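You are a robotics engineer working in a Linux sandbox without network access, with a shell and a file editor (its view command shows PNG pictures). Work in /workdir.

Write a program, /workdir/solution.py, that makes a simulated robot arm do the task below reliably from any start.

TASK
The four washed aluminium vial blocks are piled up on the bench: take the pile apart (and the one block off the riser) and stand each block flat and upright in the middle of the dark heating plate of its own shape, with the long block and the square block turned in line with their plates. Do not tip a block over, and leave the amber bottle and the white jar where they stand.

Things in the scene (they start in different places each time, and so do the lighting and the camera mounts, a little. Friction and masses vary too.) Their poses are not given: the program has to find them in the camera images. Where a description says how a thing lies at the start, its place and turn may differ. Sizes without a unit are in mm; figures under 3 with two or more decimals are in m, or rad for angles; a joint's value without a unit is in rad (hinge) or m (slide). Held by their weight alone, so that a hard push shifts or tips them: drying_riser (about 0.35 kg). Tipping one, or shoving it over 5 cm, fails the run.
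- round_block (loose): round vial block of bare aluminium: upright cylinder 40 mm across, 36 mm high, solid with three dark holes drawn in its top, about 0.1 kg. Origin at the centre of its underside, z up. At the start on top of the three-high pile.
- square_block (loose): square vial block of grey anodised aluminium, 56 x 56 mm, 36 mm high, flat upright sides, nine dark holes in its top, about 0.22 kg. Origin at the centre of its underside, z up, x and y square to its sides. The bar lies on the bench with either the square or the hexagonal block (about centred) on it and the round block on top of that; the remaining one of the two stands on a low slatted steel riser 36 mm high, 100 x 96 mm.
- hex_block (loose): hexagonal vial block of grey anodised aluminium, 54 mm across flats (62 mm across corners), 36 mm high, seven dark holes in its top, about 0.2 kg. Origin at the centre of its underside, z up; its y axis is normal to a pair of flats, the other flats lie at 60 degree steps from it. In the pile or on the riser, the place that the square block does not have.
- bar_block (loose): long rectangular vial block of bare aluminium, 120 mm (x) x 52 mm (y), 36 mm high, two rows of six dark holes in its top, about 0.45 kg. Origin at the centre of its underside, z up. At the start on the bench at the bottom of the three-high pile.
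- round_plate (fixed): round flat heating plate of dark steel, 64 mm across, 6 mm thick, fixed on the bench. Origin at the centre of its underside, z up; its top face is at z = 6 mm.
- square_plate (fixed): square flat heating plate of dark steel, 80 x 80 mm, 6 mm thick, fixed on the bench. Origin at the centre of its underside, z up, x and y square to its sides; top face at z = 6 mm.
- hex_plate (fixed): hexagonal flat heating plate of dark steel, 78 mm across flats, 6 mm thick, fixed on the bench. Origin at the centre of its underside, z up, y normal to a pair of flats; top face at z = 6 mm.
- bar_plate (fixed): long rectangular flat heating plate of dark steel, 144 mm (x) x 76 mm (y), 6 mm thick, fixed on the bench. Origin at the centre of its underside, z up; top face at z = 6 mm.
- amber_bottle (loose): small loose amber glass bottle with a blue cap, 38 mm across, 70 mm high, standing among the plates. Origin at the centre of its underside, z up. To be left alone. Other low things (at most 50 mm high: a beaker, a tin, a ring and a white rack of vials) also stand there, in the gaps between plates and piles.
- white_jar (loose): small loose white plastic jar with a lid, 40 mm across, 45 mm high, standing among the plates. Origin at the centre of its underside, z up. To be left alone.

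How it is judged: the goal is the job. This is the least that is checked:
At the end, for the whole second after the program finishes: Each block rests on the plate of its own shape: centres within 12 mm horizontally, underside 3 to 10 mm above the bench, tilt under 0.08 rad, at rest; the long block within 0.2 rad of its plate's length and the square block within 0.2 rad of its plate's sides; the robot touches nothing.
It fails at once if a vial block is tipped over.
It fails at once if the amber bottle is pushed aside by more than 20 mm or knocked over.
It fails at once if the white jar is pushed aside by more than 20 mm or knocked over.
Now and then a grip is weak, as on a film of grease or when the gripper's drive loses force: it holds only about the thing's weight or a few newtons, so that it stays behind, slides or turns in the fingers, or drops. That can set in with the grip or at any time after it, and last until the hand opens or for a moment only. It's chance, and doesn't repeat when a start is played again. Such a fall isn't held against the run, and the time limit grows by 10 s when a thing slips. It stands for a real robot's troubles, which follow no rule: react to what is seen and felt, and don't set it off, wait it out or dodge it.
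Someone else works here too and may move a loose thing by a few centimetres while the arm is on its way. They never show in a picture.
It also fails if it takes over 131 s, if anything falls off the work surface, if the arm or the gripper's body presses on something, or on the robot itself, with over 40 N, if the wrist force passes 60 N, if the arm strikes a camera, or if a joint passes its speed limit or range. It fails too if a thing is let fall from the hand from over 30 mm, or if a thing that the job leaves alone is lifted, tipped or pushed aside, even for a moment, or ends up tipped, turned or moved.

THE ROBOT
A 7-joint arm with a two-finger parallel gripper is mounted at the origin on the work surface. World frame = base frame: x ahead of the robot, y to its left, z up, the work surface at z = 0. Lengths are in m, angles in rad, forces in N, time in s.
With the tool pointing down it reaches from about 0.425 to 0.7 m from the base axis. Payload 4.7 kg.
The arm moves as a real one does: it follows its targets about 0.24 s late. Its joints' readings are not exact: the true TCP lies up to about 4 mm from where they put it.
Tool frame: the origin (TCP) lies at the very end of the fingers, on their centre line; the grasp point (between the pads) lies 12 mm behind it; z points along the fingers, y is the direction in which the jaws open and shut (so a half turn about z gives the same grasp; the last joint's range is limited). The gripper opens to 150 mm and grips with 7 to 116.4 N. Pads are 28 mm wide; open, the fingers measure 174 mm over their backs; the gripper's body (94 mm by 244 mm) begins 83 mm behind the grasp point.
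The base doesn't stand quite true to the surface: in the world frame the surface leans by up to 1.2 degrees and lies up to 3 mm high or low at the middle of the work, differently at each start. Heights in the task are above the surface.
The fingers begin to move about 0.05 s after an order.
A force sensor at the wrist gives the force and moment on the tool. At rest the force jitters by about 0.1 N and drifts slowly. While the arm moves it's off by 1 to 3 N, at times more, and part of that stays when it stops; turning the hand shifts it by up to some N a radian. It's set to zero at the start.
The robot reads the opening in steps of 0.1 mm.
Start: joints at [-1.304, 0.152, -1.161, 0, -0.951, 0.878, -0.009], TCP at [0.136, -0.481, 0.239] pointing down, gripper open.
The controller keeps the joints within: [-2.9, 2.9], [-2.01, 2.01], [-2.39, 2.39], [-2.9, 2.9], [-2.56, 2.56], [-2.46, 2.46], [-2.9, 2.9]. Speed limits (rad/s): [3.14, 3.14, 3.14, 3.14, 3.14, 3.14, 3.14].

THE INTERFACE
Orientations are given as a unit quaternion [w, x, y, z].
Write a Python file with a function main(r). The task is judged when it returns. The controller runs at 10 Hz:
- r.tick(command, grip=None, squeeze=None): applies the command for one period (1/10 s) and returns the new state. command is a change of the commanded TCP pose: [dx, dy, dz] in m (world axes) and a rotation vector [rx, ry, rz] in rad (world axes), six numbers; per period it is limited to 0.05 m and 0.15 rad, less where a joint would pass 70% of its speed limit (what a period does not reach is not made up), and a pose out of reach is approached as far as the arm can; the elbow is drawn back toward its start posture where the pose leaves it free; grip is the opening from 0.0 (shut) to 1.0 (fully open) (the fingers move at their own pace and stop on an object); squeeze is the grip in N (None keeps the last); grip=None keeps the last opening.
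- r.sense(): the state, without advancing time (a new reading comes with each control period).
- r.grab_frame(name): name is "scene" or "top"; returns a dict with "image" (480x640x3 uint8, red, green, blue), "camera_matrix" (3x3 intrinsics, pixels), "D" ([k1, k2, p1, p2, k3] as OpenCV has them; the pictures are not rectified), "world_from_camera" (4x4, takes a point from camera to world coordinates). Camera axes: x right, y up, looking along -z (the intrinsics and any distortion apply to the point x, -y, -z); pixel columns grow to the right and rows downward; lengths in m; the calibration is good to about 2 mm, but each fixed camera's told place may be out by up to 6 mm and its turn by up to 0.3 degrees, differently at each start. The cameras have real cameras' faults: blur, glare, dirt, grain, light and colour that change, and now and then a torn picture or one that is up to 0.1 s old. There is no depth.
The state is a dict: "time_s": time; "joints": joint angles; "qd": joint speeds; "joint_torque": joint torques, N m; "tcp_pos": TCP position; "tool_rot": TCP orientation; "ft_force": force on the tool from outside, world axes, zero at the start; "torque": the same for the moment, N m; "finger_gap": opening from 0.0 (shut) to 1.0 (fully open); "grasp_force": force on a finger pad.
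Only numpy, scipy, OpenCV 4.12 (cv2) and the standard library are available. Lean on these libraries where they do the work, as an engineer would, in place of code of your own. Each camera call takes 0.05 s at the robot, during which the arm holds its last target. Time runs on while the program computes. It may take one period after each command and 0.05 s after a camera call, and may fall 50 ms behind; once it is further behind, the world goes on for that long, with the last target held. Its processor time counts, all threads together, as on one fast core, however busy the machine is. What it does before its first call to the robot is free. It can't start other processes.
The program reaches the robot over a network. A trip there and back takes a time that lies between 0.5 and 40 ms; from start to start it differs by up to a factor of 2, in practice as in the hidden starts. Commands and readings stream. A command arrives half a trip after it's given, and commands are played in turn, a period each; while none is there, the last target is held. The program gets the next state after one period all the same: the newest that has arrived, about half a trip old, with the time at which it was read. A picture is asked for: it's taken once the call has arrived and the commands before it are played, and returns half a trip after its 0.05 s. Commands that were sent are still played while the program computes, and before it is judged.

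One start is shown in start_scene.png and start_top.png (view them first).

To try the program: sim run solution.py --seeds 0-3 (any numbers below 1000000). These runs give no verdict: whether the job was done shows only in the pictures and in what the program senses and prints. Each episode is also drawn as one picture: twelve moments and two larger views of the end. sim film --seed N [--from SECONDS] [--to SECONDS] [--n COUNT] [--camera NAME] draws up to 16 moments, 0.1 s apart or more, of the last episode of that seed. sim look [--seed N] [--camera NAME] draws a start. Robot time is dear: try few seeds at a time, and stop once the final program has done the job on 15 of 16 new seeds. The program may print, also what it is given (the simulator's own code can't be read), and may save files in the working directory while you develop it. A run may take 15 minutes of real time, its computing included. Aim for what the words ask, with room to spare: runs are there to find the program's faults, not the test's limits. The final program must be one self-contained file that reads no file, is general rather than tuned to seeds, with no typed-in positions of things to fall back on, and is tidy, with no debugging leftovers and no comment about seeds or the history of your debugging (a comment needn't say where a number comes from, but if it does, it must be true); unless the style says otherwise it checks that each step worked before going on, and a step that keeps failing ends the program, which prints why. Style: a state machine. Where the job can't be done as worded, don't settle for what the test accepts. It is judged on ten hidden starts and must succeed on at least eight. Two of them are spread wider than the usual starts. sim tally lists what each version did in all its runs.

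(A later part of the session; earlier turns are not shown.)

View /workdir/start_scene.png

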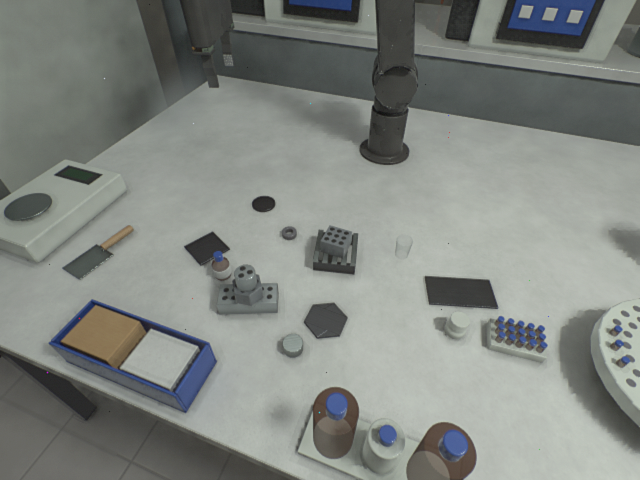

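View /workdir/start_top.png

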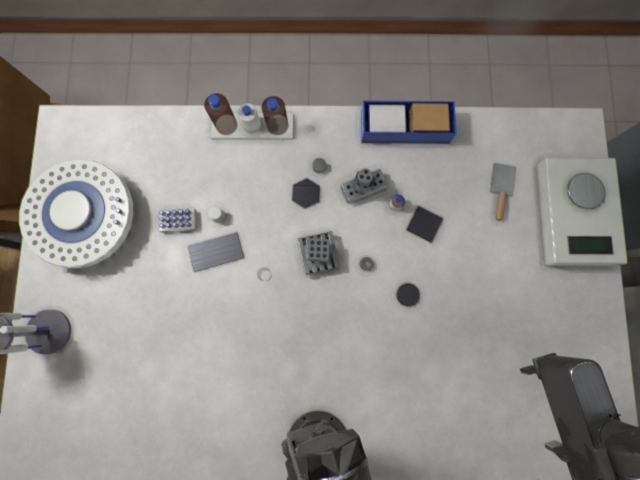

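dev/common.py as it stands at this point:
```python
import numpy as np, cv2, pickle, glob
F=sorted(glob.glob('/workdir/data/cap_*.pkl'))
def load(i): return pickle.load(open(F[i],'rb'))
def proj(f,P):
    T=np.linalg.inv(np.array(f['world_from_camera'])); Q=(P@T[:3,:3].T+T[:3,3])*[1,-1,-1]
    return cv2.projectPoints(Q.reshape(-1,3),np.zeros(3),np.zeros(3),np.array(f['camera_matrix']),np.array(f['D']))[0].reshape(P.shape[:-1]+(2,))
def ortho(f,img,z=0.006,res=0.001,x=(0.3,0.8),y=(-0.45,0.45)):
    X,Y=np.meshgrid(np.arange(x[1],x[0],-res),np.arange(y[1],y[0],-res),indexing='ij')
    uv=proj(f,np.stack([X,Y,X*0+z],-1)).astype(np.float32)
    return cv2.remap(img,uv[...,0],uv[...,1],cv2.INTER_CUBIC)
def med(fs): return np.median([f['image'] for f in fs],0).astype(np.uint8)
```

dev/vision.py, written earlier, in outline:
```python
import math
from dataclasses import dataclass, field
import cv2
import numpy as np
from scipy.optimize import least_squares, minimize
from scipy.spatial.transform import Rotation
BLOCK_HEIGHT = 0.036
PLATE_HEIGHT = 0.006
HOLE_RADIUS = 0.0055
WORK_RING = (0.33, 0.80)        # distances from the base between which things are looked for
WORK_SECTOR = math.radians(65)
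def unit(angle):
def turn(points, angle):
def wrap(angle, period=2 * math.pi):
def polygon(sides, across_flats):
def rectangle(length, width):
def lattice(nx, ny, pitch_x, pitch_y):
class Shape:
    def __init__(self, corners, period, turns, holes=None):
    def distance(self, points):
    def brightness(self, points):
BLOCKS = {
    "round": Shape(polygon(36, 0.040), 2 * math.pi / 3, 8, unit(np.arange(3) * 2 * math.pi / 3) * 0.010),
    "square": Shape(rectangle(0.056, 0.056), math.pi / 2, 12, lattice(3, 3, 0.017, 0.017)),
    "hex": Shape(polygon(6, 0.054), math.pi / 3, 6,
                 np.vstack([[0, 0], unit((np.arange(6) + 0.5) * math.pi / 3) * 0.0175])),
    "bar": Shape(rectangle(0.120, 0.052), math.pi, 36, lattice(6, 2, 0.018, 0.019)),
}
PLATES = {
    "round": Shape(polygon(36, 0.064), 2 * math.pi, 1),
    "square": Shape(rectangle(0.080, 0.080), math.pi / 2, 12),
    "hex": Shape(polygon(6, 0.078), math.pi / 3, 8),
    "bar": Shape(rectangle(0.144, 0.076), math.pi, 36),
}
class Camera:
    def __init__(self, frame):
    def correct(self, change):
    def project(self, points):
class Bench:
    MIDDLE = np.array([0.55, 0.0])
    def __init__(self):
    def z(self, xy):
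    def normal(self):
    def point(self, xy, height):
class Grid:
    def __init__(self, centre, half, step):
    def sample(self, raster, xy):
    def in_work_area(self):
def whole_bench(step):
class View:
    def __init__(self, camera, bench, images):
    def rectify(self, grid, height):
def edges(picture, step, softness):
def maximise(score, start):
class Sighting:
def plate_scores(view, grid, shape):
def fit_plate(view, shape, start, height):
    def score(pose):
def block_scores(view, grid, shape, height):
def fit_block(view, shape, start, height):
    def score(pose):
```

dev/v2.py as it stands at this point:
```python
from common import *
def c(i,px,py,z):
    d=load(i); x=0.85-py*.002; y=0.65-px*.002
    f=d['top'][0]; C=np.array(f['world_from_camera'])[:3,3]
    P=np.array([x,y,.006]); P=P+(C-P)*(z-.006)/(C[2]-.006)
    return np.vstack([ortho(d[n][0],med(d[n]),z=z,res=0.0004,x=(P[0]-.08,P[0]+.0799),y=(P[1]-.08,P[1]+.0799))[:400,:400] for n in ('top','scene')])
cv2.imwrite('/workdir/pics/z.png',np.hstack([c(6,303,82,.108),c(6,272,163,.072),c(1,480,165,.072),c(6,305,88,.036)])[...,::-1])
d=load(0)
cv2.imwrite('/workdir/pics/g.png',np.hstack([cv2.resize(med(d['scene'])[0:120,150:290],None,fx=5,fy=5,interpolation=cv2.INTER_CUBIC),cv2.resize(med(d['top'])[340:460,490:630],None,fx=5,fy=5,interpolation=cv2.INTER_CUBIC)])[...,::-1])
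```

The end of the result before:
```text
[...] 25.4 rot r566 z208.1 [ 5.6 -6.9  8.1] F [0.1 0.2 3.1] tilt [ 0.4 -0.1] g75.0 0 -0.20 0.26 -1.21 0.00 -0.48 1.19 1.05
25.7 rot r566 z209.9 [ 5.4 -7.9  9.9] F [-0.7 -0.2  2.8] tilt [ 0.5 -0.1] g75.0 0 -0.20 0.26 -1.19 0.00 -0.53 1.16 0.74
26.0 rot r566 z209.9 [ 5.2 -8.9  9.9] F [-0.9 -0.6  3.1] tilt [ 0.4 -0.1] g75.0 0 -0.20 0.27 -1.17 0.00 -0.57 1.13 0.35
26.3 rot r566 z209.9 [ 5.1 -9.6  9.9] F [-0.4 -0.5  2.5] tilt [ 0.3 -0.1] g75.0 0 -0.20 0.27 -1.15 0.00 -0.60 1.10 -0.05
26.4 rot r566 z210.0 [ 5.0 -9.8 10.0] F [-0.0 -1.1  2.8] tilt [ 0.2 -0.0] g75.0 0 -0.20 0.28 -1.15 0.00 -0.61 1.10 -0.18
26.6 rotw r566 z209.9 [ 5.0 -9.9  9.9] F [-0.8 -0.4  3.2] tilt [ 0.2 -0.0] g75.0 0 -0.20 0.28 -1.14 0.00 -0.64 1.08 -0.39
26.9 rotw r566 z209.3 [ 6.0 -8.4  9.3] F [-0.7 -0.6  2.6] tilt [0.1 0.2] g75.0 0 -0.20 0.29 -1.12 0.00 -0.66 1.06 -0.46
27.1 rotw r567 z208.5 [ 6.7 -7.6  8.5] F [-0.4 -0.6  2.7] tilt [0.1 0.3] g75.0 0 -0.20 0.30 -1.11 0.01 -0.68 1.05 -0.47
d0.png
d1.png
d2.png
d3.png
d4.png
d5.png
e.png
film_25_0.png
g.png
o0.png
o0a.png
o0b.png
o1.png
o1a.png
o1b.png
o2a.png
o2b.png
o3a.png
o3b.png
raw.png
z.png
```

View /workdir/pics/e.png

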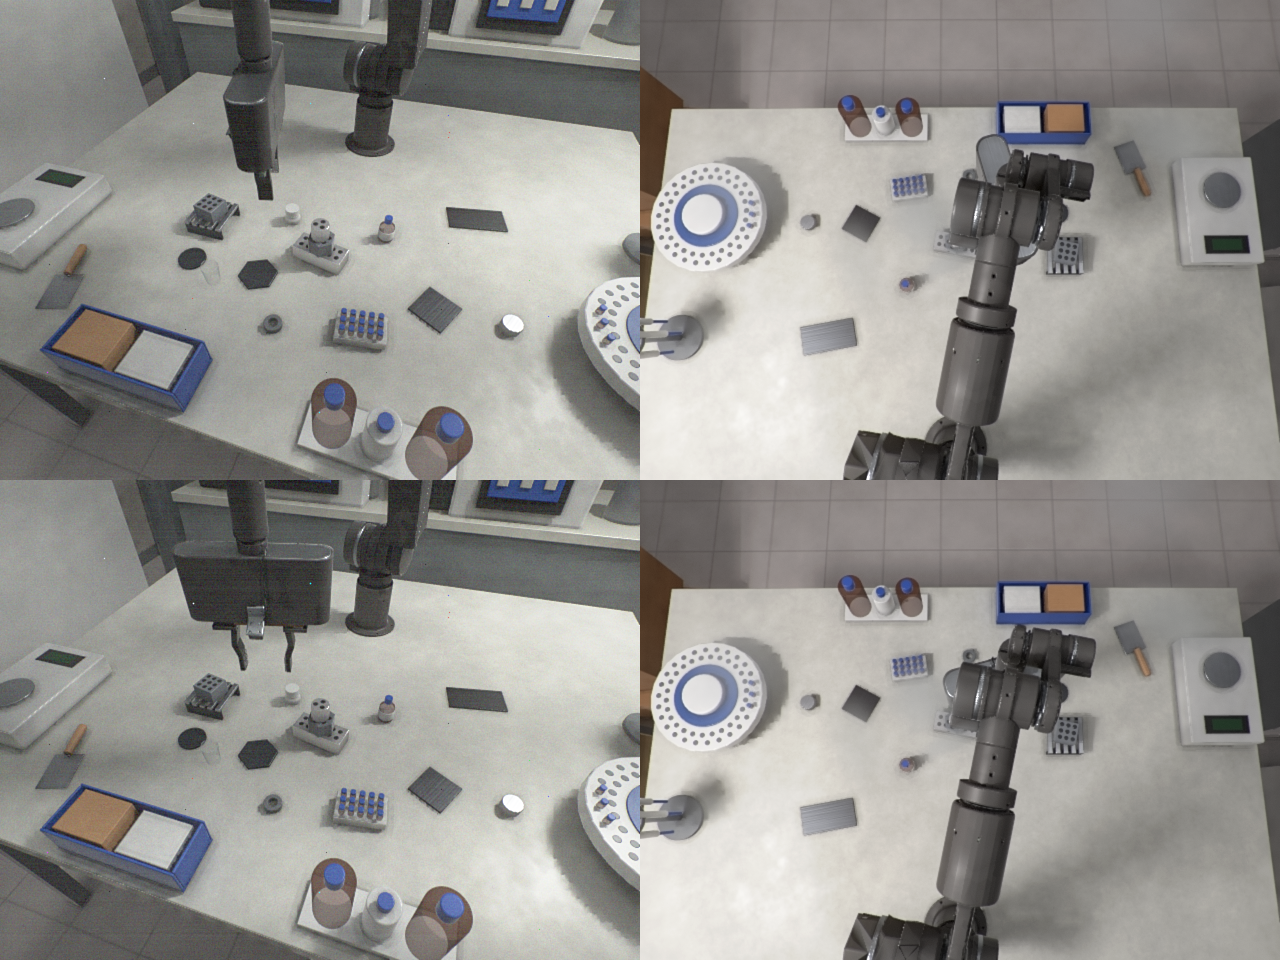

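```bash
cd /workdir/dev; cat > v3.py <<'E'
from common import *
from scipy.spatial.transform import Rotation as R
L,fr=pickle.load(open('/workdir/dev/exp.pkl','rb'))
s=L[-1][2]; Rm=R.from_quat(s['tool_rot'],scalar_first=True).as_matrix()
Z,Y=np.meshgrid(np.arange(-.2,.03,.0003),np.arange(-.14,.14,.0003),indexing='ij')
P=s['tcp_pos']+Y[...,None]*Rm[:,1]+Z[...,None]*Rm[:,2]
uv=proj(fr[2],P).astype(np.float32); im=cv2.remap(fr[2]['image'],uv[...,0],uv[...,1],cv2.INTER_CUBIC)
for y in (-.0375,.0375,-.0495,.0495): cv2.line(im,(int((y+.14)/.0003),0),(int((y+.14)/.0003),800),(255,0,0),1)
for z in (0,-.024,-.05,-.095): cv2.line(im,(0,int((z+.2)/.0003)),(1000,int((z+.2)/.0003)),(255,255,0),1)
cv2.imwrite('/workdir/pics/g.png',im[...,::-1])
def tri(a,b):
    A=[]
    for f,u in ((fr[2],a),(fr[3],b)):
        T=np.array(f['world_from_camera']); n=cv2.undistortPoints(np.array([[u]],float),np.array(f['camera_matrix']),np.array(f['D']))[0,0]
        d=T[:3,:3]@[n[0],-n[1],-1]; d/=np.linalg.norm(d); M=np.eye(3)-np.outer(d,d); A.append((M,M@T[:3,3]))
    return np.linalg.solve(A[0][0]+A[1][0],A[0][1]+A[1][1])
print(tri((334,393),(267,104)),tri((451,425),(209,101)),tri((385,418),(241,112)),tri((49,350),(449,102)),tri((74,317),(449,137)))
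E
python3 v3.py
```

View /workdir/pics/g.png

```text
[0.87961859 0.12004526 0.16172546] [0.88090463 0.26663659 0.18063678] [0.87679352 0.19400491 0.12576481] [ 0.92352041 -0.3735736   0.06966684] [ 0.8419611  -0.38837487  0.04216125]
```

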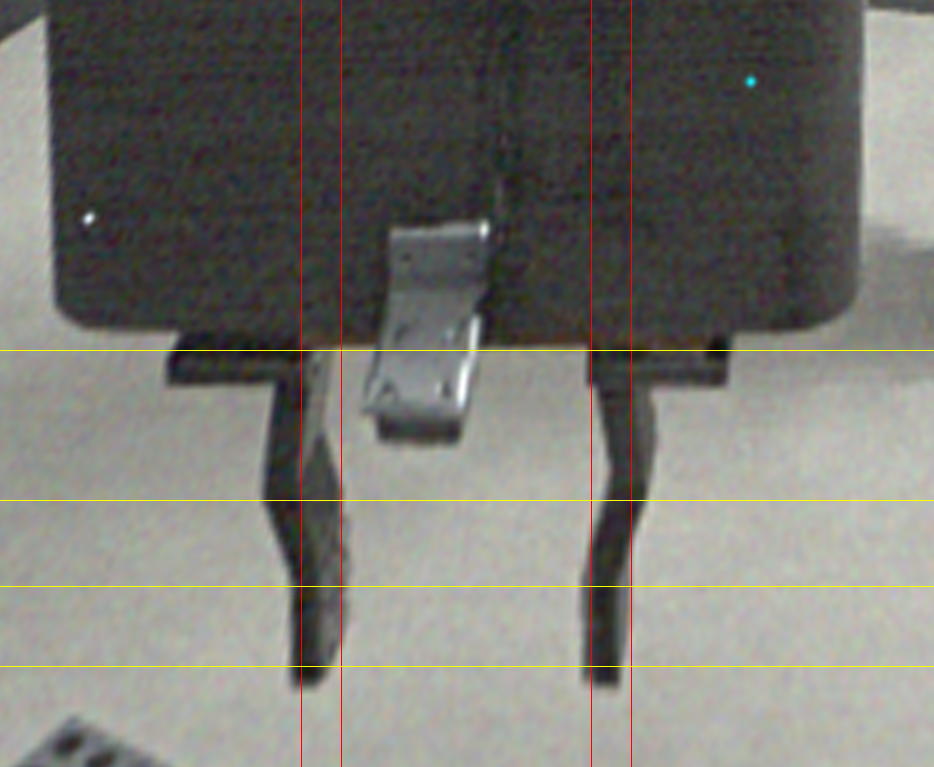

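```bash
cd /workdir/dev; cat > v4.py <<'E'
from common import *
from vision import *
ims=[]
for i in range(len(F)):
    d=load(i); b=Bench()
    views={'top':View(Camera(d['top'][0]),b,[f['image'] for f in d['top']])}
    f=locate(views,whole_bench(.002),BLOCKS['round'],.108,.002)
    p=f.poses['top']
    f=locate(views,Grid(p[:2],.012,.002),BLOCKS['bar'],.036,.002); p=f.poses['top']
    g=Grid((0,0),.11,.0007); P=b.point(turn(g.xy,p[2]+np.pi/2)+p[:2],.03)
    uv=views['top'].camera.project(P).astype(np.float32); im=cv2.remap(med(d['top']),uv[...,0],uv[...,1],cv2.INTER_CUBIC)
    c=g.size[0]//2; k=1/.7
    cv2.rectangle(im,(int(c-60*k),int(c-26*k)),(int(c+60*k),int(c+26*k)),(255,0,0))
    cv2.rectangle(im,(int(c-14*k),int(c-48*k)),(int(c+14*k),int(c+48*k)),(0,200,0))
    cv2.putText(im,str(i),(5,20),0,.7,(255,0,0),2)
    ims.append(im)
cv2.imwrite('/workdir/pics/z.png',np.vstack([np.hstack(ims[k:k+6]) for k in range(0,24,6)])[...,::-1])
E
python3 v4.py
```

View /workdir/pics/z.png

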